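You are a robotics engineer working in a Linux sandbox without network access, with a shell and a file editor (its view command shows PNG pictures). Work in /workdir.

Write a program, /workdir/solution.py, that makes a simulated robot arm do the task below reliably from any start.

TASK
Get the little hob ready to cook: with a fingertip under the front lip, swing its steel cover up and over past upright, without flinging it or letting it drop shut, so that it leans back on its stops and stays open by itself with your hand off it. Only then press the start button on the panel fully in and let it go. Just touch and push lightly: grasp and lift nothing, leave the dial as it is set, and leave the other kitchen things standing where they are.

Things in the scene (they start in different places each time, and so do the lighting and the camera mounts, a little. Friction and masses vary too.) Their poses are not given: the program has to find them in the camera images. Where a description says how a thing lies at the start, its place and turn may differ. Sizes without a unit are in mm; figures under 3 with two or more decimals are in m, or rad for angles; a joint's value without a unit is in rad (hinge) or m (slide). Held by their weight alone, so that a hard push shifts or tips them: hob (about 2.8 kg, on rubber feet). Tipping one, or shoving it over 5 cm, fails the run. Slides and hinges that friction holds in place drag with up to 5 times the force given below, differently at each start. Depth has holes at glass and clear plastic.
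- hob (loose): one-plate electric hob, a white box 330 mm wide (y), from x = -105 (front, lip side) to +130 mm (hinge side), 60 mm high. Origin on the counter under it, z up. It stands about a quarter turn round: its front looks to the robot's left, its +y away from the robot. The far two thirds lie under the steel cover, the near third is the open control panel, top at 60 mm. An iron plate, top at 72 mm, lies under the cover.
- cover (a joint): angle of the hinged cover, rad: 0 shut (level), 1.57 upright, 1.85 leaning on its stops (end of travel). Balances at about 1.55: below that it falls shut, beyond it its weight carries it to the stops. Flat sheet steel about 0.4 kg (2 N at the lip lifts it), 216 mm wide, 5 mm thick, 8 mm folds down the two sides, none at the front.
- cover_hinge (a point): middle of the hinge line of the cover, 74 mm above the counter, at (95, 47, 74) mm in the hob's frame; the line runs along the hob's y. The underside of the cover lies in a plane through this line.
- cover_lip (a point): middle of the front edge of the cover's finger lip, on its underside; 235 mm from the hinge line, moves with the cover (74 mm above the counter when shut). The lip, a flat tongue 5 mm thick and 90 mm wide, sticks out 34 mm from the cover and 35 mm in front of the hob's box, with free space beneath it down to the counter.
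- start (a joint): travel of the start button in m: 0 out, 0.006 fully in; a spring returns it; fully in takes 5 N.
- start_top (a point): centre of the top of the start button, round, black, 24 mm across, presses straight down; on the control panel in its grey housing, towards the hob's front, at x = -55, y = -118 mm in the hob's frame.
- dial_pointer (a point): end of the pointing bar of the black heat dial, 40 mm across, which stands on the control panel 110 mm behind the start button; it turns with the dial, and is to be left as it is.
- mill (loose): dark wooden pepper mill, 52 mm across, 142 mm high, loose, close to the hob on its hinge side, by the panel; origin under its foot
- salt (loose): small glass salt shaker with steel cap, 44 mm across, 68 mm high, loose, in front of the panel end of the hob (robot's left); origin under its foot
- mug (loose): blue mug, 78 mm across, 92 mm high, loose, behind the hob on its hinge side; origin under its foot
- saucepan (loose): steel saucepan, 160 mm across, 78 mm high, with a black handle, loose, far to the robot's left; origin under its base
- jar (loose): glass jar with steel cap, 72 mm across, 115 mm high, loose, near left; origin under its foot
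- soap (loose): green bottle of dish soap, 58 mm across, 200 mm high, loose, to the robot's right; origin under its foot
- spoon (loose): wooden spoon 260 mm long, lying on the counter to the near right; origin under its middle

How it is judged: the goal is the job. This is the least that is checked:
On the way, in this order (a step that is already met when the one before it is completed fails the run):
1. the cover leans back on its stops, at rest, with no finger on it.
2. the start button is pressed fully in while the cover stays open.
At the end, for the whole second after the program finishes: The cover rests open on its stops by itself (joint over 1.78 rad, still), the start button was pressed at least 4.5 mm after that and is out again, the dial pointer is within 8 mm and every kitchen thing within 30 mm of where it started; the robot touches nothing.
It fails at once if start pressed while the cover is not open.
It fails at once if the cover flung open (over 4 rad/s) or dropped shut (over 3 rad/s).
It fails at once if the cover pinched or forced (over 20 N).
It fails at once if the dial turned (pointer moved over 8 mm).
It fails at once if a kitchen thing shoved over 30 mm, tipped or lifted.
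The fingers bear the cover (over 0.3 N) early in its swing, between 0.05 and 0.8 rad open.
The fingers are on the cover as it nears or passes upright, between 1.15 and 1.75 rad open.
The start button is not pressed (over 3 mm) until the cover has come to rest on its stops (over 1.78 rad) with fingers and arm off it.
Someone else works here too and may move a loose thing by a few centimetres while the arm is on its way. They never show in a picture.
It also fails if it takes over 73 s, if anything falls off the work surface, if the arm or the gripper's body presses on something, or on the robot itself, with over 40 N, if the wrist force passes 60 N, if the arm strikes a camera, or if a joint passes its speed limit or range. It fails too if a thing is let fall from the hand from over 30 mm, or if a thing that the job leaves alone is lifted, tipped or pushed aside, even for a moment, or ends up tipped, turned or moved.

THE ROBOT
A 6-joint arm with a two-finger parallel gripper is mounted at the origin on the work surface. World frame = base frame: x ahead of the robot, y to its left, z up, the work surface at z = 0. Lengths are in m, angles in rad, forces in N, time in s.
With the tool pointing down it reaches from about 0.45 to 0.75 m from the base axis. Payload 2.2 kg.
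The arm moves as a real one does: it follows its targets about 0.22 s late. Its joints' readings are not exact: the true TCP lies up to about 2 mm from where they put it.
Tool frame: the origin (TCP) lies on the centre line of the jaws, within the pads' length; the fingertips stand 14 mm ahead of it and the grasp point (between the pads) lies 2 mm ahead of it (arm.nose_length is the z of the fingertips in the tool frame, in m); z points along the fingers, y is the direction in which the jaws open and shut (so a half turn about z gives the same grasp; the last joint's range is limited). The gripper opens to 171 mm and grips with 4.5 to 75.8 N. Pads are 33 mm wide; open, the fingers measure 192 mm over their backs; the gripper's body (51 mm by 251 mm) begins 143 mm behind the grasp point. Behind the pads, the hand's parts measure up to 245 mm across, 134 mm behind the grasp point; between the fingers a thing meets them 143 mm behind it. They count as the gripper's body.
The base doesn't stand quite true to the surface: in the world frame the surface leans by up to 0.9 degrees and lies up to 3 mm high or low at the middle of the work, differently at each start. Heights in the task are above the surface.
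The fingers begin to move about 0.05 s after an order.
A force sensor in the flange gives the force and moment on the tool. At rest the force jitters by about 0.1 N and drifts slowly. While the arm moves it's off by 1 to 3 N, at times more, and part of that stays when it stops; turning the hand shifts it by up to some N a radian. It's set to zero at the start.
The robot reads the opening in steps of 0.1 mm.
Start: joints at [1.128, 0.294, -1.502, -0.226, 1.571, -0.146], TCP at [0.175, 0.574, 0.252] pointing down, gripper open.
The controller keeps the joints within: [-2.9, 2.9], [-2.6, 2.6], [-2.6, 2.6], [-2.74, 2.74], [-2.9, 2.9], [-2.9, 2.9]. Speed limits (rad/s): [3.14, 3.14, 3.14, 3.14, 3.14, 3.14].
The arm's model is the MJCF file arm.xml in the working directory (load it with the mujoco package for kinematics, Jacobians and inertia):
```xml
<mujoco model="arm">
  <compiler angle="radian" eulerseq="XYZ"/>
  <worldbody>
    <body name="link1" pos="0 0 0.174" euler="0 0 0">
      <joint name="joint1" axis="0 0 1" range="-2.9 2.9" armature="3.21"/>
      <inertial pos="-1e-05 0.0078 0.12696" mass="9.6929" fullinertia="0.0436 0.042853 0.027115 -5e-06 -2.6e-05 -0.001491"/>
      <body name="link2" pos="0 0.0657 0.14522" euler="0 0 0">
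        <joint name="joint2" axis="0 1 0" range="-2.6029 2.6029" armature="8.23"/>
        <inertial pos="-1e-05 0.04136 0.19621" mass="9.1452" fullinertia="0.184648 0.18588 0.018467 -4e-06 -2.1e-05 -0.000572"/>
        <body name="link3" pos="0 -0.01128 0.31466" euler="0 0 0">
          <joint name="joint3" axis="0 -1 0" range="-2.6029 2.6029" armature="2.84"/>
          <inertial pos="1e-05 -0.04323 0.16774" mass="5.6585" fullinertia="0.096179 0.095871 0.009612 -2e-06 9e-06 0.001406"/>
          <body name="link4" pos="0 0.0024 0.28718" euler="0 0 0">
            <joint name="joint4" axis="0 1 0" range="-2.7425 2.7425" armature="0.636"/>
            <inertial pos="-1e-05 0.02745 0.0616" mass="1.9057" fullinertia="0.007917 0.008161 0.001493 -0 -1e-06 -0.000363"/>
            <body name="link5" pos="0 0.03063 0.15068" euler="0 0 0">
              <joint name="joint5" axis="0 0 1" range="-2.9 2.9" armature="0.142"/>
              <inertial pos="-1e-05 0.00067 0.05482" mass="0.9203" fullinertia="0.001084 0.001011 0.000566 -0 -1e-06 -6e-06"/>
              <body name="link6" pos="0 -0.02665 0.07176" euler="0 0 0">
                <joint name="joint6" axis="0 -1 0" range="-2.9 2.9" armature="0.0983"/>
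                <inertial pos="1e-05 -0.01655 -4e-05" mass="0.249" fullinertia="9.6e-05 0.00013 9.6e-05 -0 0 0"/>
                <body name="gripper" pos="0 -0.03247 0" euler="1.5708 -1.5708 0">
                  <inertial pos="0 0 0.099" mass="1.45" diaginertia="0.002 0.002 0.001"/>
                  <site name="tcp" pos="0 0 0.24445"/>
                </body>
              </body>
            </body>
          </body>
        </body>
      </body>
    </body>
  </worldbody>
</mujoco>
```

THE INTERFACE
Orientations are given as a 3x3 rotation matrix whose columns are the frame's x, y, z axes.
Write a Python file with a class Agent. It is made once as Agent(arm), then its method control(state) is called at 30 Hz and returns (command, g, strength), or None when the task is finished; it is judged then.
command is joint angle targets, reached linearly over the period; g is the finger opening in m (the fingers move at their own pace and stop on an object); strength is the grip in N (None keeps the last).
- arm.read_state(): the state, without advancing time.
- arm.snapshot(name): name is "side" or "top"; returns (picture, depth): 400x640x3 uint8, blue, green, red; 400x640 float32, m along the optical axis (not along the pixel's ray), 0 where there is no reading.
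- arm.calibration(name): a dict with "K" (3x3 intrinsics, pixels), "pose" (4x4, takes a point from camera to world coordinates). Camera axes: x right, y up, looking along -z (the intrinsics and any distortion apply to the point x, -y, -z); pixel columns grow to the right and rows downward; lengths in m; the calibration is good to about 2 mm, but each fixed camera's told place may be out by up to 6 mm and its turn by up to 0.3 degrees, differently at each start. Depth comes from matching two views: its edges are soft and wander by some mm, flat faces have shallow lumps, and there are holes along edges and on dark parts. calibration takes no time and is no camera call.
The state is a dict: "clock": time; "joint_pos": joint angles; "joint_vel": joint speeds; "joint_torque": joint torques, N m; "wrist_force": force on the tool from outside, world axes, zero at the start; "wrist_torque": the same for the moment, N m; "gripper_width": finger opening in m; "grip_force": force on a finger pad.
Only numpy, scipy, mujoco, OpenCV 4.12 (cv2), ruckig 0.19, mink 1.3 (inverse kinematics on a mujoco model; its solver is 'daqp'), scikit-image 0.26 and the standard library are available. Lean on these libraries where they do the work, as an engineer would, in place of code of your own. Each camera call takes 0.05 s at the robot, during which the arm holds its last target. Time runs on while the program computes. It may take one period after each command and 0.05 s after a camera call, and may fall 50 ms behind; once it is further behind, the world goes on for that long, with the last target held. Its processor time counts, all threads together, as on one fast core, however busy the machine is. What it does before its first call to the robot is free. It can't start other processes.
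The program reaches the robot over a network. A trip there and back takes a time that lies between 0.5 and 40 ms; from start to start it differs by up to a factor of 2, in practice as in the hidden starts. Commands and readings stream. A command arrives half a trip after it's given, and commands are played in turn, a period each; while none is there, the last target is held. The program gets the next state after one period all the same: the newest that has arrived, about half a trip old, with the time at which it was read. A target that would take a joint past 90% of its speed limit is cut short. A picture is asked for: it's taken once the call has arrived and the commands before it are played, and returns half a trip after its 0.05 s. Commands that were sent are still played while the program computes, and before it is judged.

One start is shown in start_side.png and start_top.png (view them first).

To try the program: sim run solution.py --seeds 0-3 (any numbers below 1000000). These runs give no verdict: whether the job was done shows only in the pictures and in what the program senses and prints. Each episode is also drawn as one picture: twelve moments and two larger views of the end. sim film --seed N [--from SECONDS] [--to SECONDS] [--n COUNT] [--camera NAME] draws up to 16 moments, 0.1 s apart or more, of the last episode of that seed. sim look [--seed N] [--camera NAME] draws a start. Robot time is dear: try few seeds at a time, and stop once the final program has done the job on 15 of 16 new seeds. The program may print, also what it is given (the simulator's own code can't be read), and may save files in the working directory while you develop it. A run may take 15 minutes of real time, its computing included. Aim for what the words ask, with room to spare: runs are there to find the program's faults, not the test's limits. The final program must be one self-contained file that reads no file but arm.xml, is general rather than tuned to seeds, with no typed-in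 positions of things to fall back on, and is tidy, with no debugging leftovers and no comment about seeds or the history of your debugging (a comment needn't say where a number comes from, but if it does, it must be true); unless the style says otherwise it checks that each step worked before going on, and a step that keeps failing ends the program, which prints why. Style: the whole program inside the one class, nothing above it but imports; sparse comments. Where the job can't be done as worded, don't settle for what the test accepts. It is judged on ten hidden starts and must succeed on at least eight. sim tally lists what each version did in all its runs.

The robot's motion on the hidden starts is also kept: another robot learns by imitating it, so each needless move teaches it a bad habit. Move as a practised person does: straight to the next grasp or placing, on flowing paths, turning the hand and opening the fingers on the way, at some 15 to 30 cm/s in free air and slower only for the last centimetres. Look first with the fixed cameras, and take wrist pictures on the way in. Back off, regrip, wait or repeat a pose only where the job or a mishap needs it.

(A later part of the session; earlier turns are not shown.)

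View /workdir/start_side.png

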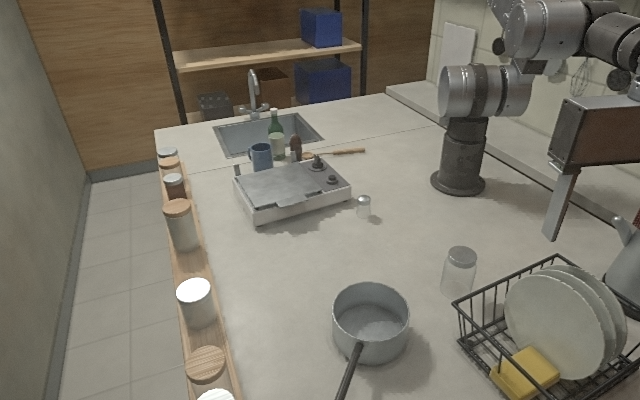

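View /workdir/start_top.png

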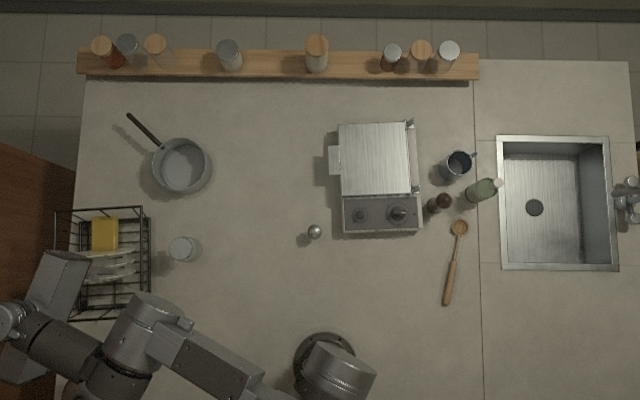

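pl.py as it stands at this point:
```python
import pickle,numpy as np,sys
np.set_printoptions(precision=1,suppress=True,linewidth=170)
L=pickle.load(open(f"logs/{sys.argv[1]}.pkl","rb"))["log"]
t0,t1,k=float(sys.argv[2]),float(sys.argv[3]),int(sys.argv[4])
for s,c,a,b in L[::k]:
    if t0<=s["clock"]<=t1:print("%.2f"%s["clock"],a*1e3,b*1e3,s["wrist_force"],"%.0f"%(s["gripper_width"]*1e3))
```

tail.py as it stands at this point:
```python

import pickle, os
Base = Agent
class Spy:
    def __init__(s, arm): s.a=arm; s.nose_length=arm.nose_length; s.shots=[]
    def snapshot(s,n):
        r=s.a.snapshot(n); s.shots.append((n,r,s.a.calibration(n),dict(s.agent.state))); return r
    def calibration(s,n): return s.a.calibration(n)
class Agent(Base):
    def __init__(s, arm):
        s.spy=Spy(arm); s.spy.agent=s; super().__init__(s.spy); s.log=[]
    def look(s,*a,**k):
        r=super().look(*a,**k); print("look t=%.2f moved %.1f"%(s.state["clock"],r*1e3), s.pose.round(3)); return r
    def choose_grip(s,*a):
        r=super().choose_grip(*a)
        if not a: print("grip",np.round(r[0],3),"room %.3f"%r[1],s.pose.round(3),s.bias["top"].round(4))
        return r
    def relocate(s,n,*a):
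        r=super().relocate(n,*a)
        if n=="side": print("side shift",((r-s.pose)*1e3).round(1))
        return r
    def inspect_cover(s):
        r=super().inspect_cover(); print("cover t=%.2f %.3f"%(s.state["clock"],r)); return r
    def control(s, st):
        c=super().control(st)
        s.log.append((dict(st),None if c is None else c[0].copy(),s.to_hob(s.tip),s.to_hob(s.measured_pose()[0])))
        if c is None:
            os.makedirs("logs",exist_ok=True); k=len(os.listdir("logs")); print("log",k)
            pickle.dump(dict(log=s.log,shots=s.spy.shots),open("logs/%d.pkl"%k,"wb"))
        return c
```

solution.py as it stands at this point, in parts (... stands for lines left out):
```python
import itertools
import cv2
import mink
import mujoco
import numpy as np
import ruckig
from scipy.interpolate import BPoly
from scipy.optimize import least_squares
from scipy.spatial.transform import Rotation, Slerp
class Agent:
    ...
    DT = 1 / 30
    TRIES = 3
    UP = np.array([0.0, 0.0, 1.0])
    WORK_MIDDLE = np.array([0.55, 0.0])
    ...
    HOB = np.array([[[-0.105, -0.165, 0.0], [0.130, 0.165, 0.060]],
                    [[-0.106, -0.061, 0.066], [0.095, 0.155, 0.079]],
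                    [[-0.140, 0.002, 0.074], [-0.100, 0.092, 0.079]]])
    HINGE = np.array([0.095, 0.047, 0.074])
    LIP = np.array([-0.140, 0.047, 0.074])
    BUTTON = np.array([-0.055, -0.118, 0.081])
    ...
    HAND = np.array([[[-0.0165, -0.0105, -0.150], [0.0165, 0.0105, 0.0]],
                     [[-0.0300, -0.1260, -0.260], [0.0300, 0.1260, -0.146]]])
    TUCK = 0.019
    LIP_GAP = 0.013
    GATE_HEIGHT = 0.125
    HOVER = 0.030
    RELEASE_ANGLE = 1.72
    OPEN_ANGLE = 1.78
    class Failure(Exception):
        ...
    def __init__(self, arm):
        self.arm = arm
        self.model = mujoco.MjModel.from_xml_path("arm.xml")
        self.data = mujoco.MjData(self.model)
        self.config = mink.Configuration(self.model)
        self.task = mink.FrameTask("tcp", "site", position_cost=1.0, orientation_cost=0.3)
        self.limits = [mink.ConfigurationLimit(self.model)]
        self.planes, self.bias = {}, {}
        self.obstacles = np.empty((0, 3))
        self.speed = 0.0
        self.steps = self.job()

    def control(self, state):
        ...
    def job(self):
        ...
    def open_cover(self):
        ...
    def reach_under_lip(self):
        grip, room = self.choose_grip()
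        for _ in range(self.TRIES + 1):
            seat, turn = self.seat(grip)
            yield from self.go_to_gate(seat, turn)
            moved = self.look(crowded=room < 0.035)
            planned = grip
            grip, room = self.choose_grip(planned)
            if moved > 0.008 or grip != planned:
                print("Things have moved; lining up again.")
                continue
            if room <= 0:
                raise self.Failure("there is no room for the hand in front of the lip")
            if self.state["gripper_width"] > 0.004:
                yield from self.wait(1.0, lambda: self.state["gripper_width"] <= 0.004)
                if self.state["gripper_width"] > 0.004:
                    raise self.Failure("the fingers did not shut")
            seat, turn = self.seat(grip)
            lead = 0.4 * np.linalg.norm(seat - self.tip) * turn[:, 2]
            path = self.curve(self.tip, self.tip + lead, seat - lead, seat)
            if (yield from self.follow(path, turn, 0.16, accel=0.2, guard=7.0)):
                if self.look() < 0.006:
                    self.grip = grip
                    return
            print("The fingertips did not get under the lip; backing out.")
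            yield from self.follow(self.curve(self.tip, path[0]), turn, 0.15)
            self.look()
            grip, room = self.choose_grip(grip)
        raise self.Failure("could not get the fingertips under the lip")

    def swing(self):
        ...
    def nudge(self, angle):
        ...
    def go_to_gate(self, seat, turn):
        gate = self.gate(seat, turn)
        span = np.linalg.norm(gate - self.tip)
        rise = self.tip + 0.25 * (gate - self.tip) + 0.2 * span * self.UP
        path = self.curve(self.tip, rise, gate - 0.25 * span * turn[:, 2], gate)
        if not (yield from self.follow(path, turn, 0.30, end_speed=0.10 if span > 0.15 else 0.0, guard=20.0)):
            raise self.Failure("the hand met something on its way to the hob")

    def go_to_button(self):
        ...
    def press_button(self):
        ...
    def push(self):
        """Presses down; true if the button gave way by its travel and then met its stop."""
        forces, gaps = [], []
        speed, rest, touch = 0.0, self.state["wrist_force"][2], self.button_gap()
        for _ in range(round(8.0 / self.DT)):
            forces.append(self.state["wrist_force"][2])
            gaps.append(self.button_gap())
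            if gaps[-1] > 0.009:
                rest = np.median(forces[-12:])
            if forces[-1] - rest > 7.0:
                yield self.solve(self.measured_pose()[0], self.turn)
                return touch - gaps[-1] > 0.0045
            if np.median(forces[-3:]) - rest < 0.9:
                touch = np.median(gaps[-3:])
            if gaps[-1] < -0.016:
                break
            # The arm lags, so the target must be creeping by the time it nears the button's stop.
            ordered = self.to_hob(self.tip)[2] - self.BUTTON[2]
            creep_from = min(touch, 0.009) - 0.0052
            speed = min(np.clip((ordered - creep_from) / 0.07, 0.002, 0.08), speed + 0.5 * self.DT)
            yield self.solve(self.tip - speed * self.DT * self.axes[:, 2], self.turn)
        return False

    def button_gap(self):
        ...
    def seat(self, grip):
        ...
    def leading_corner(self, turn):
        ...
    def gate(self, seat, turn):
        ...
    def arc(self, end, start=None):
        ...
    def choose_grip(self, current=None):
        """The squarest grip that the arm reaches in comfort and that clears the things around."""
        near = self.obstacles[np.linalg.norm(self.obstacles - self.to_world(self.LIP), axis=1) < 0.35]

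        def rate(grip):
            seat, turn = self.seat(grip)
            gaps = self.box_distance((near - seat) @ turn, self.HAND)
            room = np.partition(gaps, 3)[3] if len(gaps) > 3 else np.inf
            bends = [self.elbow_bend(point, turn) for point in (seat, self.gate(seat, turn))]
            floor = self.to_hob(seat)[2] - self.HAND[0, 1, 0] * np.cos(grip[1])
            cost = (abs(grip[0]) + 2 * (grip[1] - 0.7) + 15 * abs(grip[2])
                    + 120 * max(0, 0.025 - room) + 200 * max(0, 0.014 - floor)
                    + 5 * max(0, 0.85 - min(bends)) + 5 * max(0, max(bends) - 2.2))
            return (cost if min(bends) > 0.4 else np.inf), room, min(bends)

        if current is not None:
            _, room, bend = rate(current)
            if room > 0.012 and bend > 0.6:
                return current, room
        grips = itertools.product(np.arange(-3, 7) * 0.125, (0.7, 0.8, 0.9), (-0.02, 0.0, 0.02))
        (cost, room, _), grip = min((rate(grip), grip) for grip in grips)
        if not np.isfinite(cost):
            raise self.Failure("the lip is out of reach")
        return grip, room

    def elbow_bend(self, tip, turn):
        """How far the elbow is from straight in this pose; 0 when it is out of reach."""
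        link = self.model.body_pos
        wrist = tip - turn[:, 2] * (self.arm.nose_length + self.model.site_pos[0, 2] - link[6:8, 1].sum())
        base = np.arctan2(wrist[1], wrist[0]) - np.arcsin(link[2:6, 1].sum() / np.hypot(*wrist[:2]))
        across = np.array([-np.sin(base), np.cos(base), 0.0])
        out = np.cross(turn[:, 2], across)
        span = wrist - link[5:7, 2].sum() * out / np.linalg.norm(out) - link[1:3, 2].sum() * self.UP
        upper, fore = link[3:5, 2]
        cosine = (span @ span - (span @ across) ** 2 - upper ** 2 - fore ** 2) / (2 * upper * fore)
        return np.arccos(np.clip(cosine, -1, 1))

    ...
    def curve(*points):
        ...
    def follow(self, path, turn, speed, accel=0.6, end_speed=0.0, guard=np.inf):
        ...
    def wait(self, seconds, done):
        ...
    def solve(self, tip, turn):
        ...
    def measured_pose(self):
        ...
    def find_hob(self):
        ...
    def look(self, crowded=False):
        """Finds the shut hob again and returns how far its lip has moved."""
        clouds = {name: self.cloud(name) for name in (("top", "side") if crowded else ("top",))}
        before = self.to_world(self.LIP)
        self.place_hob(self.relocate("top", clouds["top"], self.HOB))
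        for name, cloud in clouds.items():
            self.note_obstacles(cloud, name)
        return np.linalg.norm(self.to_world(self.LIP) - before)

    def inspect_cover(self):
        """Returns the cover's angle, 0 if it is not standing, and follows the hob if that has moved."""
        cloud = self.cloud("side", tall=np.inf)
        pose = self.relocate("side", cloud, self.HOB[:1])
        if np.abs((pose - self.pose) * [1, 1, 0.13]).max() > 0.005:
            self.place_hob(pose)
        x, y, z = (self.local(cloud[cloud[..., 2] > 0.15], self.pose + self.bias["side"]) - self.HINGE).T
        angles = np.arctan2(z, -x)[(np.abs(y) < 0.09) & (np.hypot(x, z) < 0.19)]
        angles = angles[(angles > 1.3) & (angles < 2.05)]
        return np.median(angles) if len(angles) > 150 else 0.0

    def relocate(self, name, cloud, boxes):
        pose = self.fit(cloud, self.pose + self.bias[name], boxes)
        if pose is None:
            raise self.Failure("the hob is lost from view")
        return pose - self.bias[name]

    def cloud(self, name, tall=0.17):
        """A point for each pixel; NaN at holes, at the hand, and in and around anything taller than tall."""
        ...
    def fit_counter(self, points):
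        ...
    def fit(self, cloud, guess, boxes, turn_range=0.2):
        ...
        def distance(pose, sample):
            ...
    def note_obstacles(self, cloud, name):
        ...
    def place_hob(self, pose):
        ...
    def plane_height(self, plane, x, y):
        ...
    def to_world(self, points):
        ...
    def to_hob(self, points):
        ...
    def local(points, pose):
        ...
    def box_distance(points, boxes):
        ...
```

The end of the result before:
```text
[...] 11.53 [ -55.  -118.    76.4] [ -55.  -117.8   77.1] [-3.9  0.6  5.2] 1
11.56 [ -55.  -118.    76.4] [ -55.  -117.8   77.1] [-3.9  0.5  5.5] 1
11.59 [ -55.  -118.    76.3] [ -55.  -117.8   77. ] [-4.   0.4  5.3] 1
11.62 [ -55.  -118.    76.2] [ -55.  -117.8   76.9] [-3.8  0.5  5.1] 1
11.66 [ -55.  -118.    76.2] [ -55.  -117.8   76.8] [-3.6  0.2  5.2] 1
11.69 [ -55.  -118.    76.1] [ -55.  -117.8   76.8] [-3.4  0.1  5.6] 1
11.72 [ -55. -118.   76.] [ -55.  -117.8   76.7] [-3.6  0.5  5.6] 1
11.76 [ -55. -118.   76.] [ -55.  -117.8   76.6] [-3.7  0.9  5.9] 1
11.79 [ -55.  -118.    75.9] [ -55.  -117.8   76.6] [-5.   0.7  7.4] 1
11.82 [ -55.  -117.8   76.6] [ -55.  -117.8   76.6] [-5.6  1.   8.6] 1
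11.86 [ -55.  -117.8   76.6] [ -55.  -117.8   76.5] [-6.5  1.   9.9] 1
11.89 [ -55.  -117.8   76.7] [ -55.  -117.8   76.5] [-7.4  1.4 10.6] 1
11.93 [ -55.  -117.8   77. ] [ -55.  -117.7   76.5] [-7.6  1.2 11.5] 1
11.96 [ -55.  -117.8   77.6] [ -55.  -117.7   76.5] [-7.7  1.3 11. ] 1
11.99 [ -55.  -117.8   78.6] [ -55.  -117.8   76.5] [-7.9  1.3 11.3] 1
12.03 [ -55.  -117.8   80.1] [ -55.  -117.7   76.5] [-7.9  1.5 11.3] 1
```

```bash
cd /workdir; python3 - <<'E'
s=open("solution.py").read()
old=s[s.index("            if gaps[-1] > 0.009:"):s.index("            yield self.solve(self.tip - speed")]
new='''            if gaps[-1] > 0.007:
                rest = np.median(forces[-12:])
            if forces[-1] - rest > 7.0:
                yield self.solve(self.measured_pose()[0], self.turn)
                return touch - gaps[-1] > 0.004
            if gaps[-1] < -0.016:
                break
            ordered = self.to_hob(self.tip)[2] - self.BUTTON[2]
            wanted = np.interp(ordered, [0.004, 0.020], [0.014, 0.06])
            if gaps[-1] > 0.007 or np.median(forces[-3:]) - rest < 0.9:
                touch = np.median(gaps[-3:])
            else:
                # The arm lags, so the target must be creeping by the time it nears the button's stop.
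                wanted = np.clip((ordered - touch + 0.0055) / 0.07, 0.0025, wanted)
            speed = min(wanted, speed + 0.5 * self.DT)
'''
s=s.replace(old,new)
s=s.replace('''        before = self.to_world(self.LIP)
        self.place_hob(self.relocate("top", clouds["top"], self.HOB))
''','''        moved = self.relocate("top", clouds["top"], self.HOB)
''').replace("        return np.linalg.norm(self.to_world(self.LIP) - before)\n","        return moved\n").replace("how far its lip has moved","how far it has moved")
s=s.replace('''        pose = self.relocate("side", cloud, self.HOB[:1])
        if np.abs((pose - self.pose) * [1, 1, 0.13]).max() > 0.005:
            self.place_hob(pose)
''','''        self.relocate("side", cloud, self.HOB[:1])
''')
s=s.replace('''    def relocate(self, name, cloud, boxes):
''','''    def relocate(self, name, cloud, boxes):
        """Returns how far the lip or button has moved, and takes the new pose if that is more than noise."""
''').replace('''        return pose - self.bias[name]
''','''        pose = pose - self.bias[name]
        marks = self.to_world(np.array([self.LIP, self.BUTTON]))
        moved = np.linalg.norm(self.local(marks, pose) - self.local(marks, self.pose), axis=1).max()
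        if moved > 0.0045:
            self.place_hob(pose)
        return moved
''').replace("self.look() < 0.006","self.look() < 0.007")
open("solution.py","w").write(s)
t=open("tail.py").read().replace('((r-s.pose)*1e3).round(1)','round(r*1e3,1)');open("tail.py","w").write(t)
E
cat solution.py tail.py > dev.py; sim run dev.py --seeds 7-7;sim run dev.py --seeds 0-0;  python3 pl.py 3 9.2 20 2 | head -50; sim film --seed 7 --from 2.6 --to 5.6 --n 8 --camera top; sim film --seed 0 --from 6.6 --to 8.1 --n 16 --camera top
```

```text
seed 7: ran (13.38 s, 0.09 s of it while the program computed)
  peaks (forces smoothed over 0.04 s; joint_speed as a share of its limit): {'wrist_N': 12.43, 'joint_speed': 0.3}
  printed:
    grip [ 0.25  0.9  -0.02] room 0.024 [ 0.58   0.14  -1.539] [-0.0008 -0.0006 -0.0023]
    look t=2.43 moved 1.8 [ 0.58   0.14  -1.539]
    look t=3.88 moved 0.4 [ 0.58   0.14  -1.539]
    side shift 0.2
    cover t=9.12 1.859
    Done: the cover is open and start was pressed.
    log 3
seed 7 drawn, picture: /workdir/pics/film_12_7.png
1 run
seed 0: ran (14.09 s, 0.09 s of it while the program computed)
  peaks (forces smoothed over 0.04 s; joint_speed as a share of its limit): {'wrist_N': 13.75, 'joint_speed': 0.34}
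  printed:
    grip [0.5 0.7 0. ] room 0.037 [ 0.605 -0.14  -1.944] [ 0.0024  0.0007 -0.0009]
    look t=3.30 moved 0.7 [ 0.605 -0.14  -1.944]
    look t=4.80 moved 1.7 [ 0.605 -0.14  -1.944]
    side shift 1.9
    cover t=10.03 1.855
    Done: the cover is open and start was pressed.
    log 4
seed 0 drawn, picture: /workdir/pics/film_13_0.png
1 run
9.24 [ -55.  -118.   107.7] [ -55.1 -116.9  115. ] [-1.3  0.7 -0.5] 1
9.31 [ -55.  -118.   103.7] [ -55.2 -117.   113.7] [-1.8  0.7 -0.3] 1
9.38 [ -55.  -118.    99.7] [ -55.3 -116.6  112.6] [-2.2  0.9  0.7] 1
9.44 [ -55.  -118.    96.1] [ -55.3 -116.5  110.5] [-2.   0.5  1.1] 1
9.51 [ -55.  -118.    93.2] [ -55.2 -116.9  106.9] [-1.3  1.2  1.1] 1
9.57 [ -55.  -118.    90.8] [ -55.1 -117.6  102.8] [-1.3  2.6 -0.1] 1
9.64 [ -55.  -118.    88.9] [ -54.9 -118.    98.9] [-1.5  1.7  1.1] 1
9.71 [ -55.  -118.    87.3] [ -54.9 -118.1   95.6] [-1.8  1.2  0.3] 1
9.78 [ -55. -118.   86.] [ -54.9 -118.1   93. ] [-1.6  0.9 -0.2] 1
9.84 [ -55.  -118.    84.9] [ -54.9 -118.    90.8] [-1.1  1.   0.5] 1
9.91 [ -55. -118.   84.] [ -54.9 -117.9   89. ] [-0.9  1.   0.7] 1
9.97 [ -55. -118.   83.] [ -54.9 -117.9   87.5] [-0.9  1.3  0.3] 1
10.04 [ -55.  -118.    82.1] [ -54.9 -117.9   86.2] [-1.   1.7  0.5] 1
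10.11 [ -55.  -118.    81.2] [ -54.9 -117.8   85.1] [-1.5  1.7  0.4] 1
10.18 [ -55.  -118.    80.2] [ -54.9 -117.8   84.1] [-1.5  1.2 -0.3] 1
10.24 [ -55.  -118.    79.3] [ -54.9 -117.8   83.1] [-1.3  1.6 -0.3] 1
10.31 [ -55.  -118.    78.4] [ -54.9 -117.8   82.2] [-2.5  1.4  1.6] 1
10.38 [ -55.  -118.    77.5] [ -54.9 -117.8   81.2] [-3.3  0.6  2.1] 1
10.44 [ -55.  -118.    77.2] [ -54.9 -117.8   80.3] [-3.2  1.   2.8] 1
10.51 [ -55.  -118.    77.1] [ -54.9 -117.8   79.4] [-3.5  1.1  3.5] 1
10.57 [ -55.  -118.    76.9] [ -54.9 -117.8   78.5] [-3.6  1.   3.9] 1
10.64 [ -55.  -118.    76.7] [ -54.9 -117.8   78. ] [-3.5  1.   4.4] 1
10.71 [ -55.  -118.    76.6] [ -55.  -117.8   77.6] [-3.9  0.9  4.6] 1
10.78 [ -55.  -118.    76.4] [ -54.9 -117.8   77.4] [-3.8  0.6  4.7] 1
10.84 [ -55.  -118.    76.2] [ -54.9 -117.8   77.2] [-4.   0.8  5. ] 1
10.91 [ -55.  -118.    76.1] [ -54.9 -117.8   77. ] [-3.7  0.9  5.1] 1
10.97 [ -55.  -118.    75.9] [ -54.9 -117.8   76.8] [-3.4  0.9  5. ] 1
11.04 [ -55.  -118.    75.7] [ -54.9 -117.8   76.6] [-3.5  1.2  5. ] 1
11.11 [ -55.  -118.    75.6] [ -54.9 -117.8   76.4] [-3.2  0.6  4.7] 1
11.18 [ -54.9 -117.7   76.3] [ -54.9 -117.7   76.3] [-4.9  0.3  7.8] 1
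11.24 [ -54.9 -117.7   76.4] [ -55.  -117.7   76.2] [-6.7 -0.4 10.3] 1
11.31 [ -54.9 -117.7   77.4] [ -55.  -117.7   76.2] [-7.2 -0.7 11.1] 1
11.38 [ -55.  -117.7   79.9] [ -55.  -117.7   76.2] [-7.2 -0.4 11.1] 1
11.44 [ -55.  -117.8   84.7] [ -55.  -117.8   76.2] [-5.2 -0.2  9.6] 1
11.51 [ -55.  -117.8   91.5] [ -54.9 -117.8   76.7] [0.4 1.4 3.7] 1
11.57 [ -55.1 -117.8   99.5] [ -54.9 -117.9   78.6] [1.6 0.7 2.3] 1
11.64 [ -55.1 -117.8  107.8] [ -54.8 -118.3   81.9] [0.9 1.6 2.6] 1
11.71 [ -55.1 -117.8  115.8] [ -54.8 -120.2   85.8] [-2.4  1.3 -1.1] 1
11.78 [ -55.2 -117.8  122.6] [ -54.8 -120.1   92.5] [-1.7  0.6 -2. ] 1
11.84 [ -55.2 -117.8  127.4] [ -55.  -119.4  100.3] [-1.4  0.7 -0.7] 1
11.91 [ -55.2 -117.8  129.9] [ -55.1 -119.   108.2] [-1.8  1.8  0.7] 1
11.97 [ -55.2 -117.8  130.9] [ -55.3 -118.7  115.3] [-0.3  2.3  0.1] 1
12.04 [ -55.2 -117.8  131. ] [ -55.4 -118.4  121.2] [-1.   1.9 -0.3] 1
picture: /workdir/pics/part_0_7.png
picture: /workdir/pics/part_1_0.png
```

View /workdir/pics/film_12_7.png

View /workdir/pics/part_1_0.png

View /workdir/pics/film_11_5.png

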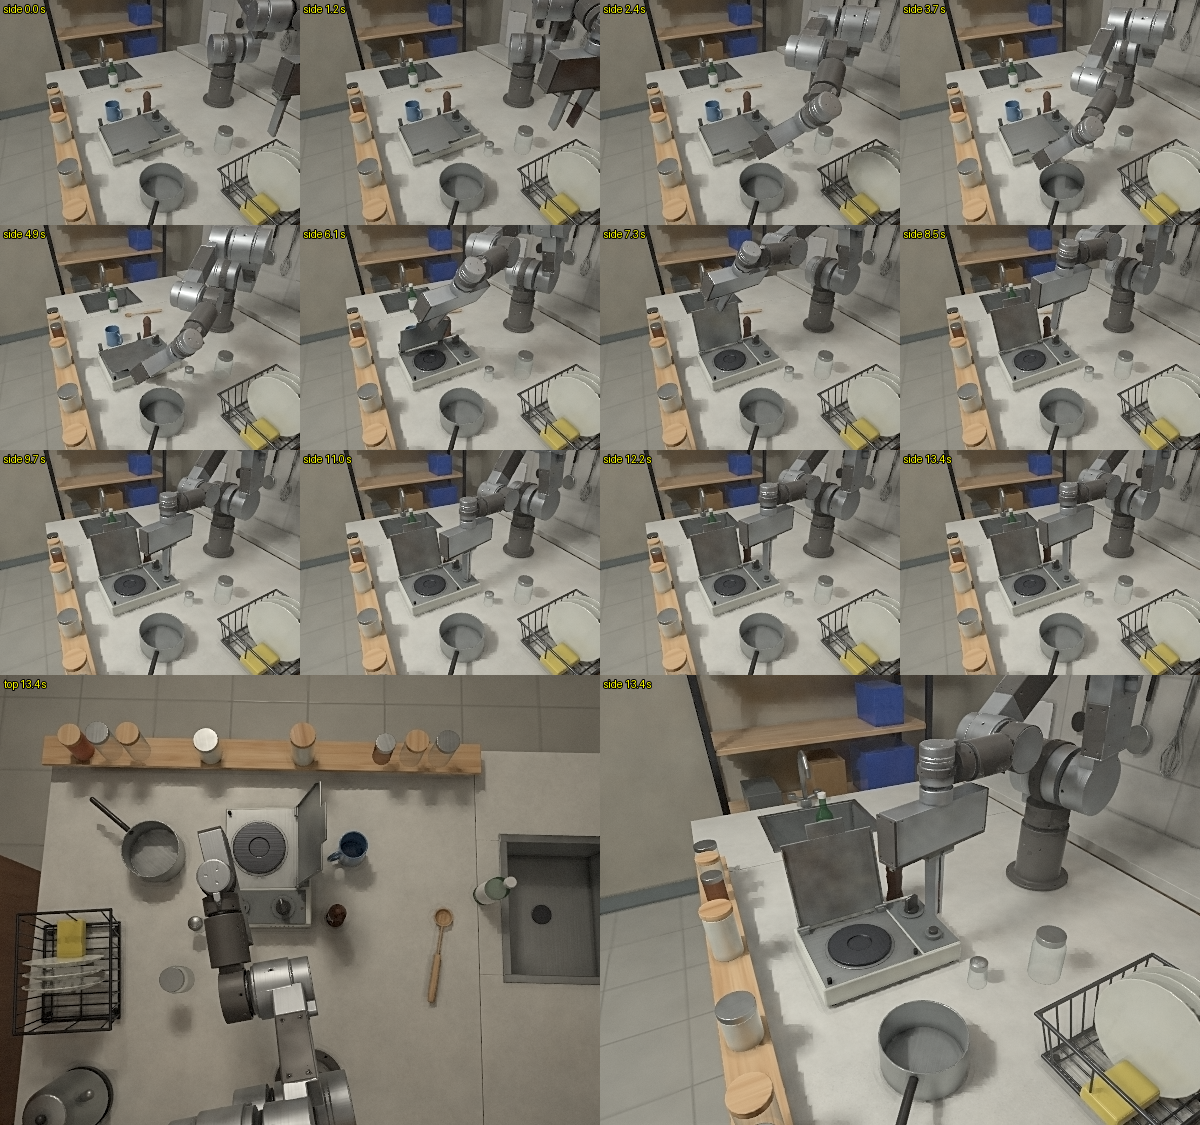

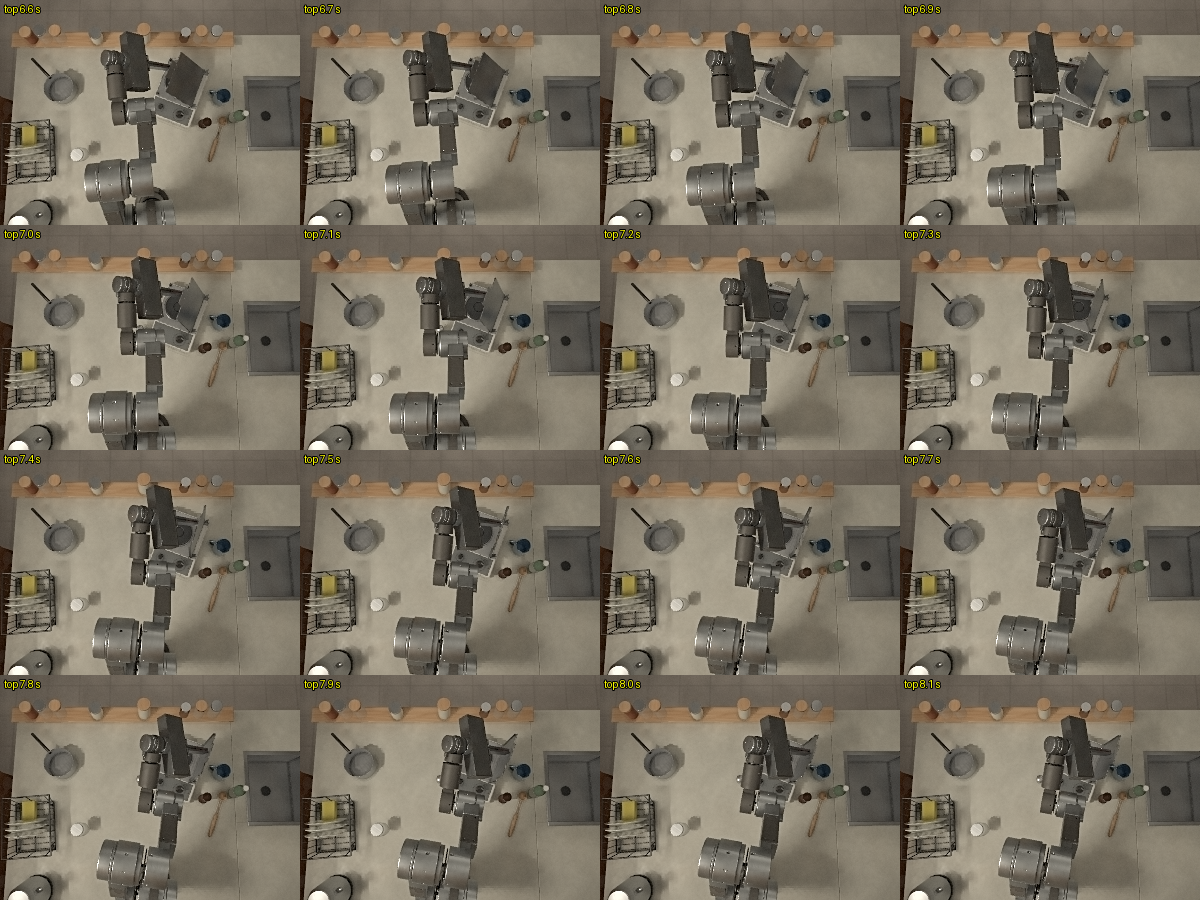

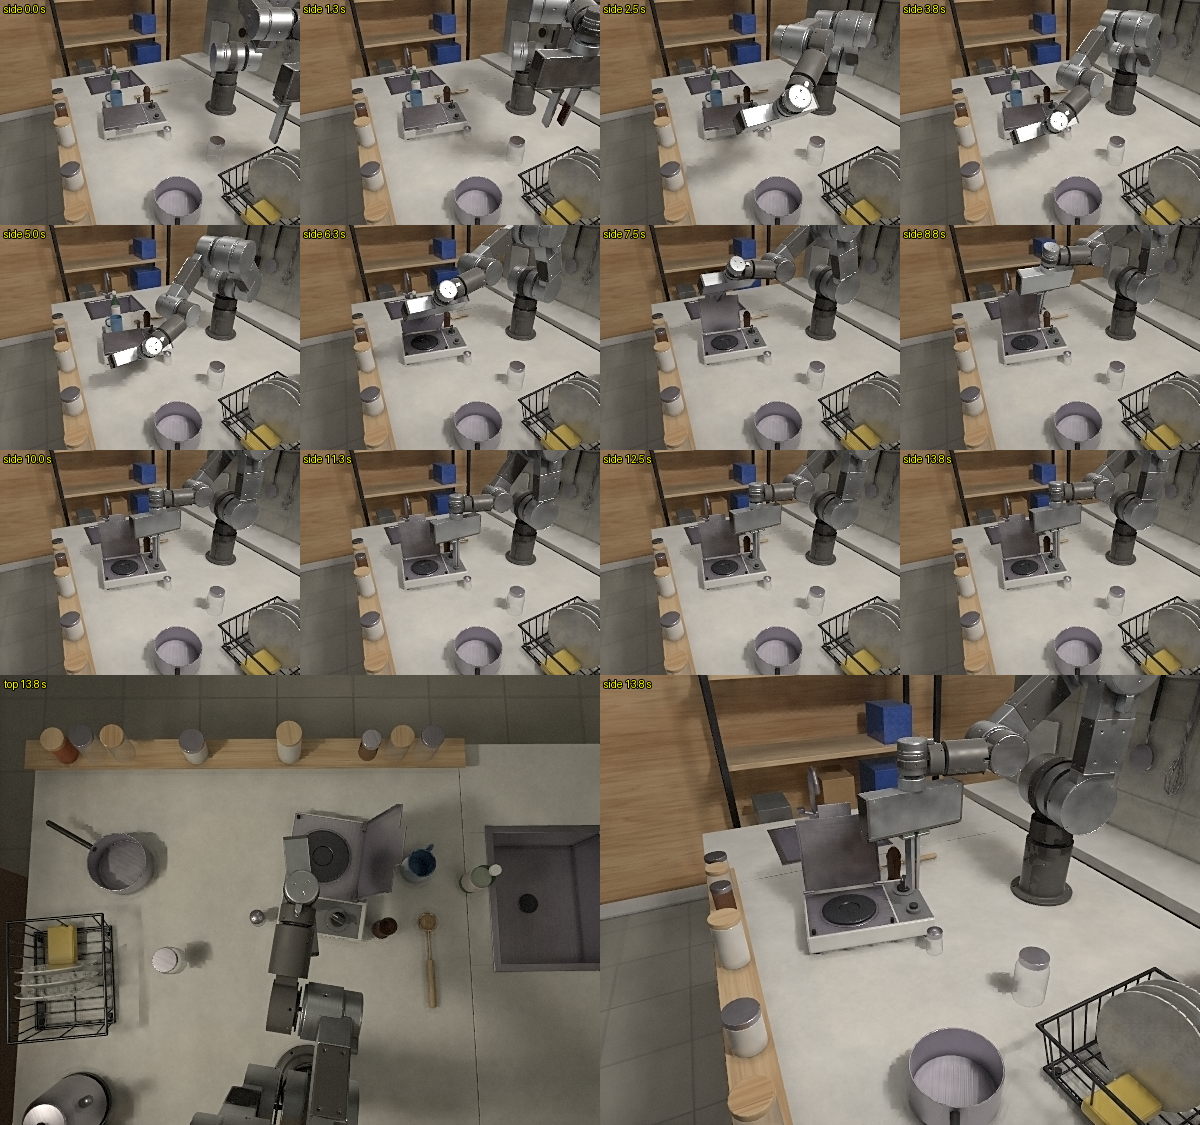

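```bash
cd /workdir; cat > o4.py <<'E'
exec(open("off.py").read().split("for i in")[0])
import itertools,glob,io,contextlib
from scipy.spatial.transform import Rotation as Ro
d=pickle.load(open("data/g1.pkl","rb"))
for x,y,w in itertools.product((.51,.58,.65),(-.24,0,.2),(-2.05,-1.57,-1.1)):
    a=Agent(Arm(d));st=dict(d["state"]);st["gripper_width"]=0
    a.counter=np.zeros(3);a.find_hob=lambda:a.place_hob(np.array([x,y,w]));a.look=lambda **k:0;a.inspect_cover=lambda:1.85
    Q=[];o=io.StringIO()
    with contextlib.redirect_stdout(o):
      while (c:=a.control(st)) is not None:
        st["joint_pos"]=c[0].copy();Q.append(c[0].copy())
        g=a.button_gap();st["wrist_force"]=np.array([0,0,(g<0)*1.6+max(0,-g)*570+max(0,-g-.006)*1e4])*(a.turn[2,2]<-.99)
    Q=np.array(Q)
    print(x,y,w,np.array(getattr(a,"grip",0)),o.getvalue()[:30].strip(),*((Q[:,2].min().round(2),Q[:,2].max().round(2),abs(Q).max(0)[3:].round(2),(abs(np.diff(Q,axis=0)).max()*30).round(2)) if len(Q) else ()))
class Rep:
    nose_length=.014
    def snapshot(s,n):return s.shot[1]
    def calibration(s,n):return s.shot[2]
rng=np.random.default_rng(0)
for f in sorted(glob.glob("logs/*")):
    S=pickle.load(open(f,"rb"))["shots"];r=Rep();a=Agent(r);a.state=S[0][3]
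    it=iter(S)
    def snap(n):r.shot=next(it);a.state=r.shot[3];return r.shot[1]
    r.snapshot=snap;a.find_hob();p0=a.pose.copy()
    for k,s in enumerate(S[2:]):
        last=k==len(S)-3;c=a.cloud(s[0],np.inf if last else .17)
        if s[0]=="side" and not last: continue
        E=[]
        for _ in range(25):
            p=a.fit(c,p0+rng.uniform(-1,1,3)*[.05,.05,.2],a.HOB[:1] if last else a.HOB)
            E.append([9,9,9] if p is None else abs(p-a.bias[s[0]]-p0))
        print(f,s[0],np.max(E,0)*1e3)
E
python3 o4.py
```

```text
0.51 -0.24 -2.05 [0.25 0.7  0.  ] Done: the cover is open and st -2.35 -0.7 [0.97 1.57 1.84] 1.17
0.51 -0.24 -1.57 [0.  0.7 0. ] Done: the cover is open and st -2.42 -1.31 [1.2  1.57 2.22] 1.14
0.51 -0.24 -1.1 [-0.375  0.7    0.   ] Done: the cover is open and st -2.35 -1.49 [1.48 1.57 2.43] 1.16
0.51 0 -2.05 [0.625 0.7   0.   ] Done: the cover is open and st -2.38 -0.67 [0.97 1.57 1.7 ] 1.14
0.51 0 -1.57 [0.125 0.7   0.   ] Done: the cover is open and st -2.54 -0.74 [1.   1.57 1.78] 1.17
0.51 0 -1.1 [0.  0.7 0. ] Done: the cover is open and st -2.6 -1.39 [1.33 1.57 2.29] 1.15
0.51 0.2 -2.05 [0.75 0.9  0.  ] Done: the cover is open and st -2.08 0.29 [0.88 1.57 1.45] 9.65
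0.51 0.2 -1.57 [0.625 0.7   0.   ] Done: the cover is open and st -2.3 -0.81 [1.03 1.57 1.88] 1.22
0.51 0.2 -1.1 [0.  0.7 0. ] Done: the cover is open and st -2.44 -0.59 [0.99 1.57 1.77] 1.55
0.58 -0.24 -2.05 [0.375 0.7   0.   ] Done: the cover is open and st -2.11 -0.62 [0.95 1.57 1.93] 1.16
0.58 -0.24 -1.57 [0.  0.7 0. ] Done: the cover is open and st -2.19 -1.11 [1.01 1.57 2.13] 1.15
0.58 -0.24 -1.1 [-0.125  0.7    0.   ] Done: the cover is open and st -2.23 -1.51 [1.9  1.57 2.59] 1.75
0.58 0 -2.05 [0.75 0.7  0.  ] Done: the cover is open and st -2.14 -0.69 [1.06 1.57 1.91] 1.13
0.58 0 -1.57 [0.25 0.7  0.  ] Done: the cover is open and st -2.31 -0.74 [0.95 1.57 1.89] 1.17
0.58 0 -1.1 [0.  0.7 0. ] Done: the cover is open and st -2.36 -1.28 [1.22 1.57 2.25] 1.13
0.58 0.2 -2.05 0 Stopped: the lip is out of rea
0.58 0.2 -1.57 [0.625 0.7   0.   ] Done: the cover is open and st -2.08 -0.57 [1.04 1.57 1.95] 1.3
0.58 0.2 -1.1 [0.125 0.7   0.   ] Done: the cover is open and st -2.21 -0.72 [0.92 1.57 1.94] 1.29
0.65 -0.24 -2.05 [0.625 0.7   0.   ] Done: the cover is open and st -1.84 -0.98 [1.24 1.57 2.26] 1.08
0.65 -0.24 -1.57 [0.  0.7 0. ] Done: the cover is open and st -1.94 -0.79 [0.82 1.57 2.06] 1.15
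0.65 -0.24 -1.1 [0.  0.7 0. ] Done: the cover is open and st -2.14 -1.38 [1.91 1.57 2.63] 1.86
0.65 0 -2.05 [ 0.75  0.8  -0.02] Done: the cover is open and st -1.87 -0.53 [0.86 1.57 1.91] 1.05
0.65 0 -1.57 [0.375 0.7   0.   ] Done: the cover is open and st -2.05 -0.77 [1.06 1.57 2.06] 1.13
0.65 0 -1.1 [0.  0.7 0. ] Done: the cover is open and st -2.1 -1.14 [1.09 1.57 2.22] 1.12
0.65 0.2 -2.05 0 Stopped: the lip is out of rea
0.65 0.2 -1.57 [0.75 0.7  0.  ] Done: the cover is open and st -1.83 -0.69 [1.24 1.57 2.2 ] 1.2
0.65 0.2 -1.1 [0.25 0.7  0.  ] Done: the cover is open and st -1.97 -0.81 [1.03 1.57 2.12] 1.12
logs/0.pkl top [ 0.982  1.665 19.723]
logs/0.pkl top [ 1.58   1.61  19.175]
logs/0.pkl side [0.43  0.085 1.248]
logs/1.pkl top [ 1.116  1.854 14.086]
logs/1.pkl top [0.529 2.631 8.505]
logs/1.pkl side [1.282 0.179 1.543]
logs/2.pkl top [ 0.618  1.636 12.733]
logs/2.pkl top [ 0.715  1.02  19.873]
logs/2.pkl side [1.226 0.326 4.512]
logs/3.pkl top [0.886 1.692 8.996]
logs/3.pkl top [ 0.441  0.842 12.308]
logs/3.pkl side [0.355 0.172 1.001]
logs/4.pkl top [ 0.943  0.701 10.476]
logs/4.pkl top [1.258 1.526 8.226]
logs/4.pkl side [1.233 0.184 6.207]
```

```bash
cd /workdir; python3 - <<'E'
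s=open("solution.py").read()
s=s.replace('''        self.data = mujoco.MjData(self.model)
''','''        self.model.jnt_range[2, 1] = -0.2  # keeps the elbow up
        self.data = mujoco.MjData(self.model)
''')
s=s.replace("np.arange(-3, 7) * 0.125, (0.7, 0.8, 0.9), (-0.02, 0.0, 0.02)","np.arange(-3, 9) * 0.125, (0.6, 0.7, 0.8, 0.9), (-0.02, 0.0, 0.02)")
s=s.replace("2 * (grip[1] - 0.7)","2 * abs(grip[1] - 0.7)")
s=s.replace("gate - 0.25 * span * turn[:, 2]","gate - 0.15 * span * turn[:, 2]")
open("solution.py","w").write(s)
t=open("o4.py").read().split("class Rep")[0].replace("(.51,.58,.65),(-.24,0,.2),(-2.05,-1.57,-1.1)","(.53,.58,.62),(-.2,.05,.12,.18),(-1.97,-1.8,-1.5,-1.17)")
open("o5.py","w").write(t)
E
python3 o5.py
```

```text
0.53 -0.2 -1.97 [0.25 0.7  0.  ] Done: the cover is open and st -2.34 -0.85 [0.96 1.57 1.84] 1.17
0.53 -0.2 -1.8 [0.  0.7 0. ] Done: the cover is open and st -2.38 -0.69 [0.97 1.57 1.81] 1.17
0.53 -0.2 -1.5 [0.  0.7 0. ] Done: the cover is open and st -2.41 -1.36 [1.18 1.57 2.2 ] 1.15
0.53 -0.2 -1.17 [-0.125  0.7    0.   ] Done: the cover is open and st -2.38 -1.51 [1.68 1.57 2.5 ] 1.36
0.53 0.05 -1.97 [0.625 0.7   0.   ] Done: the cover is open and st -2.3 -0.64 [0.95 1.57 1.68] 1.14
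0.53 0.05 -1.8 [0.5 0.7 0. ] Done: the cover is open and st -2.37 -0.78 [0.97 1.57 1.75] 1.16
0.53 0.05 -1.5 [0.125 0.7   0.   ] Done: the cover is open and st -2.46 -0.66 [0.99 1.57 1.74] 1.16
0.53 0.05 -1.17 [0.  0.7 0. ] Done: the cover is open and st -2.52 -1.18 [1.   1.57 2.05] 1.17
0.53 0.12 -1.97 [0.75 0.7  0.  ] Done: the cover is open and st -2.21 -0.56 [0.92 1.57 1.67] 1.14
0.53 0.12 -1.8 [0.625 0.7   0.   ] Done: the cover is open and st -2.28 -0.7 [0.95 1.57 1.75] 1.14
0.53 0.12 -1.5 [0.375 0.7   0.   ] Done: the cover is open and st -2.39 -0.87 [0.98 1.57 1.83] 1.17
0.53 0.12 -1.17 [0.  0.7 0. ] Done: the cover is open and st -2.47 -0.9 [0.99 1.57 1.88] 1.17
0.53 0.18 -1.97 [0.875 0.7   0.   ] Done: the cover is open and st -2.1 -0.53 [0.88 1.57 1.7 ] 1.17
0.53 0.18 -1.8 [0.75 0.7  0.  ] Done: the cover is open and st -2.18 -0.66 [0.91 1.57 1.78] 1.14
0.53 0.18 -1.5 [0.5 0.7 0. ] Done: the cover is open and st -2.3 -0.82 [0.98 1.57 1.86] 1.16
0.53 0.18 -1.17 [0.125 0.7   0.   ] Done: the cover is open and st -2.39 -0.84 [0.98 1.57 1.86] 1.18
0.58 -0.2 -1.97 [0.375 0.7   0.   ] Done: the cover is open and st -2.17 -0.92 [1.01 1.57 1.96] 1.15
0.58 -0.2 -1.8 [0.125 0.7   0.   ] Done: the cover is open and st -2.21 -0.75 [0.92 1.57 1.89] 1.17
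0.58 -0.2 -1.5 [0.  0.7 0. ] Done: the cover is open and st -2.24 -1.25 [1.05 1.57 2.15] 1.14
0.58 -0.2 -1.17 [0.  0.7 0. ] Done: the cover is open and st -2.21 -1.51 [1.84 1.57 2.56] 1.66
0.58 0.05 -1.97 [0.75 0.7  0.  ] Done: the cover is open and st -2.13 -0.79 [1.05 1.57 1.9 ] 1.13
0.58 0.05 -1.8 [0.625 0.7   0.   ] Done: the cover is open and st -2.2 -0.9 [1.12 1.57 1.97] 1.13
0.58 0.05 -1.5 [0.25 0.7  0.  ] Done: the cover is open and st -2.29 -0.8 [0.95 1.57 1.87] 1.17
0.58 0.05 -1.17 [0.  0.7 0. ] Done: the cover is open and st -2.35 -1.08 [0.96 1.57 2.04] 1.17
0.58 0.12 -1.97 [0.875 0.7   0.   ] Done: the cover is open and st -2.04 -0.74 [1.07 1.57 1.92] 1.13
0.58 0.12 -1.8 [0.75 0.7  0.  ] Done: the cover is open and st -2.11 -0.84 [1.15 1.57 1.99] 1.12
0.58 0.12 -1.5 [0.375 0.7   0.   ] Done: the cover is open and st -2.22 -0.72 [0.93 1.57 1.86] 1.16
0.58 0.12 -1.17 [0.  0.7 0. ] Done: the cover is open and st -2.3 -0.76 [0.95 1.57 1.89] 1.17
0.58 0.18 -1.97 [1.  0.6 0. ] Done: the cover is open and st -2.08 -0.5 [1.26 1.57 1.96] 1.26
0.58 0.18 -1.8 [0.875 0.6   0.   ] Done: the cover is open and st -2.04 -0.65 [1.35 1.57 2.04] 1.25
0.58 0.18 -1.5 [0.5 0.7 0. ] Done: the cover is open and st -2.14 -0.68 [0.98 1.57 1.91] 1.16
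0.58 0.18 -1.17 [0.125 0.7   0.   ] Done: the cover is open and st -2.23 -0.7 [0.93 1.57 1.89] 1.22
0.62 -0.2 -1.97 [0.5 0.7 0. ] Done: the cover is open and st -2.02 -1.05 [1.16 1.57 2.13] 1.12
0.62 -0.2 -1.8 [0.25 0.7  0.  ] Done: the cover is open and st -2.06 -0.9 [0.95 1.57 1.99] 1.15
0.62 -0.2 -1.5 [0.  0.7 0. ] Done: the cover is open and st -2.1 -1.14 [0.94 1.57 2.11] 1.15
0.62 -0.2 -1.17 [0.  0.7 0. ] Done: the cover is open and st -2.08 -1.5 [1.73 1.57 2.52] 1.56
0.62 0.05 -1.97 [0.875 0.6   0.   ] Done: the cover is open and st -1.99 -0.78 [1.45 1.57 2.13] 1.36
0.62 0.05 -1.8 [0.625 0.7   0.   ] Done: the cover is open and st -2.05 -0.76 [1.07 1.57 1.99] 1.13
0.62 0.05 -1.5 [0.375 0.7   0.   ] Done: the cover is open and st -2.15 -0.94 [1.1  1.57 2.04] 1.14
0.62 0.05 -1.17 [0.  0.7 0. ] Done: the cover is open and st -2.21 -0.99 [0.92 1.57 2.04] 1.16
0.62 0.12 -1.97 [1.  0.6 0. ] Done: the cover is open and st -2.01 -0.76 [1.49 1.57 2.16] 1.45
0.62 0.12 -1.8 [0.75 0.7  0.  ] Done: the cover is open and st -1.97 -0.71 [1.11 1.57 2.01] 1.12
0.62 0.12 -1.5 [0.5 0.7 0. ] Done: the cover is open and st -2.08 -0.88 [1.14 1.57 2.08] 1.13
0.62 0.12 -1.17 [0.125 0.7   0.   ] Done: the cover is open and st -2.16 -0.92 [0.95 1.57 2.02] 1.15
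0.62 0.18 -1.97 [1.  0.7 0. ] Done: the cover is open and st -1.91 -0.58 [1.11 1.57 2.  ] 1.11
0.62 0.18 -1.8 [0.875 0.6   0.   ] Done: the cover is open and st -1.89 -0.5 [1.33 1.57 2.08] 1.25
0.62 0.18 -1.5 [0.625 0.7   0.   ] Done: the cover is open and st -2.0 -0.86 [1.21 1.57 2.13] 1.09
0.62 0.18 -1.17 [0.25 0.7  0.  ] Done: the cover is open and st -2.09 -0.88 [1.02 1.57 2.04] 1.14
```

```bash
cd /workdir; python3 - <<'E'
s=open("solution.py").read()
s=s.replace("bends = [self.elbow_bend(point, turn) for point in (seat, self.gate(seat, turn))]","bends, heights = zip(*(self.posture(point, turn) for point in (seat, self.gate(seat, turn))))")
s=s.replace("+ 5 * max(0, 0.85 - min(bends)) + 5 * max(0, max(bends) - 2.2))","+ 5 * max(0, 0.85 - min(bends)) + 5 * max(0, max(bends) - 2.2)\n                    + 20 * max(0, 0.24 - min(heights)))")
s=s.replace('''    def elbow_bend(self, tip, turn):
        """How far the elbow is from straight in this pose; 0 when it is out of reach."""''','''    def posture(self, tip, turn):
        """The elbow's bend in this pose (0 when out of reach) and the height of the forearm's end."""''')
s=s.replace('''        span = wrist - link[5:7, 2].sum() * out / np.linalg.norm(out) - link[1:3, 2].sum() * self.UP
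''','''        forearm_end = wrist - link[5:7, 2].sum() * out / np.linalg.norm(out)
        span = forearm_end - link[1:3, 2].sum() * self.UP
''').replace("return np.arccos(np.clip(cosine, -1, 1))","return np.arccos(np.clip(cosine, -1, 1)), forearm_end[2]")
open("solution.py","w").write(s)
E
python3 o5.py | grep -e "-0.2 -1.17" -e Stopped
cat solution.py tail.py - > devA.py <<'E'
B2=Agent
class Agent(B2):
    def find_hob(s):
        super().find_hob(); s.place_hob(s.pose+[.025,-.03,.1]); s.obstacles=s.obstacles
    def choose_grip(s,*a):
        g,r=super().choose_grip(*a); return (.875,.6,0.),r
E
cat solution.py tail.py - > devB.py <<'E'
B2=Agent
class Agent(B2):
    n=0
    def reach_under_lip(s):
        s.TUCK=-.02 if s.n==0 else .019; s.LIP_GAP=.04 if s.n==0 else .013; s.n+=1
        yield from super().reach_under_lip()
    def arc(s,end,start=None):
        p=super().arc(end,start)
        return p[:22] if s.n==1 else p
    def go_to_button(s):
        if s.n==1: yield from s.follow(s.curve(s.tip,s.tip+.1*s.UP),s.turn,.2)
        yield from super().go_to_button()
E
sim run devA.py --seeds 3-3; sim run devB.py --seeds 4-4; python3 pl.py 5 2.5 9 4
```

```text
0.53 -0.2 -1.17 [-0.25  0.7   0.  ] Done: the cover is open and st -2.38 -1.49 [1.35 1.57 2.37] 1.15
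0.58 -0.2 -1.17 [-0.25  0.7   0.  ] Done: the cover is open and st -2.21 -1.42 [1.24 1.57 2.31] 1.14
0.62 -0.2 -1.17 [-0.25  0.7   0.  ] Done: the cover is open and st -2.08 -1.35 [1.15 1.57 2.27] 1.14
seed 3: ran (3.43 s, 0.11 s of it while the program computed)
  peaks (forces smoothed over 0.04 s; joint_speed as a share of its limit): {'wrist_N': 2.57, 'joint_speed': 0.67}
  printed:
    grip [-0.25  0.7   0.  ] room 0.103 [ 0.625 -0.203 -1.218] [ 0.0013 -0.0033  0.0034]
    Stopped: the path leaves the arm's reach
    log 5
seed 3 drawn, picture: /workdir/pics/film_14_3.png
1 run
seed 4: ran (21.66 s, 0.17 s of it while the program computed)
  peaks (forces smoothed over 0.04 s; joint_speed as a share of its limit): {'wrist_N': 12.98, 'joint_speed': 0.57}
  printed:
    grip [0.5 0.7 0. ] room 0.059 [ 0.595 -0.107 -1.867] [-0.0025 -0.0003 -0.0054]
    look t=3.09 moved 0.5 [ 0.595 -0.107 -1.867]
    look t=4.53 moved 0.6 [ 0.595 -0.107 -1.867]
    side shift 1.4
    cover t=9.19 0.000
    The cover stands at 0.00 rad, not on its stops.
    grip [0.375 0.7   0.   ] room 0.043 [ 0.595 -0.107 -1.867] [-0.0025 -0.0003 -0.0054]
    look t=10.74 moved 1.4 [ 0.595 -0.107 -1.867]
    look t=12.23 moved 4.3 [ 0.595 -0.107 -1.867]
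    side shift 1.3
    cover t=17.46 1.845
    Done: the cover is open and start was pressed.
    log 6
seed 4 drawn, picture: /workdir/pics/film_15_4.png
1 run
```

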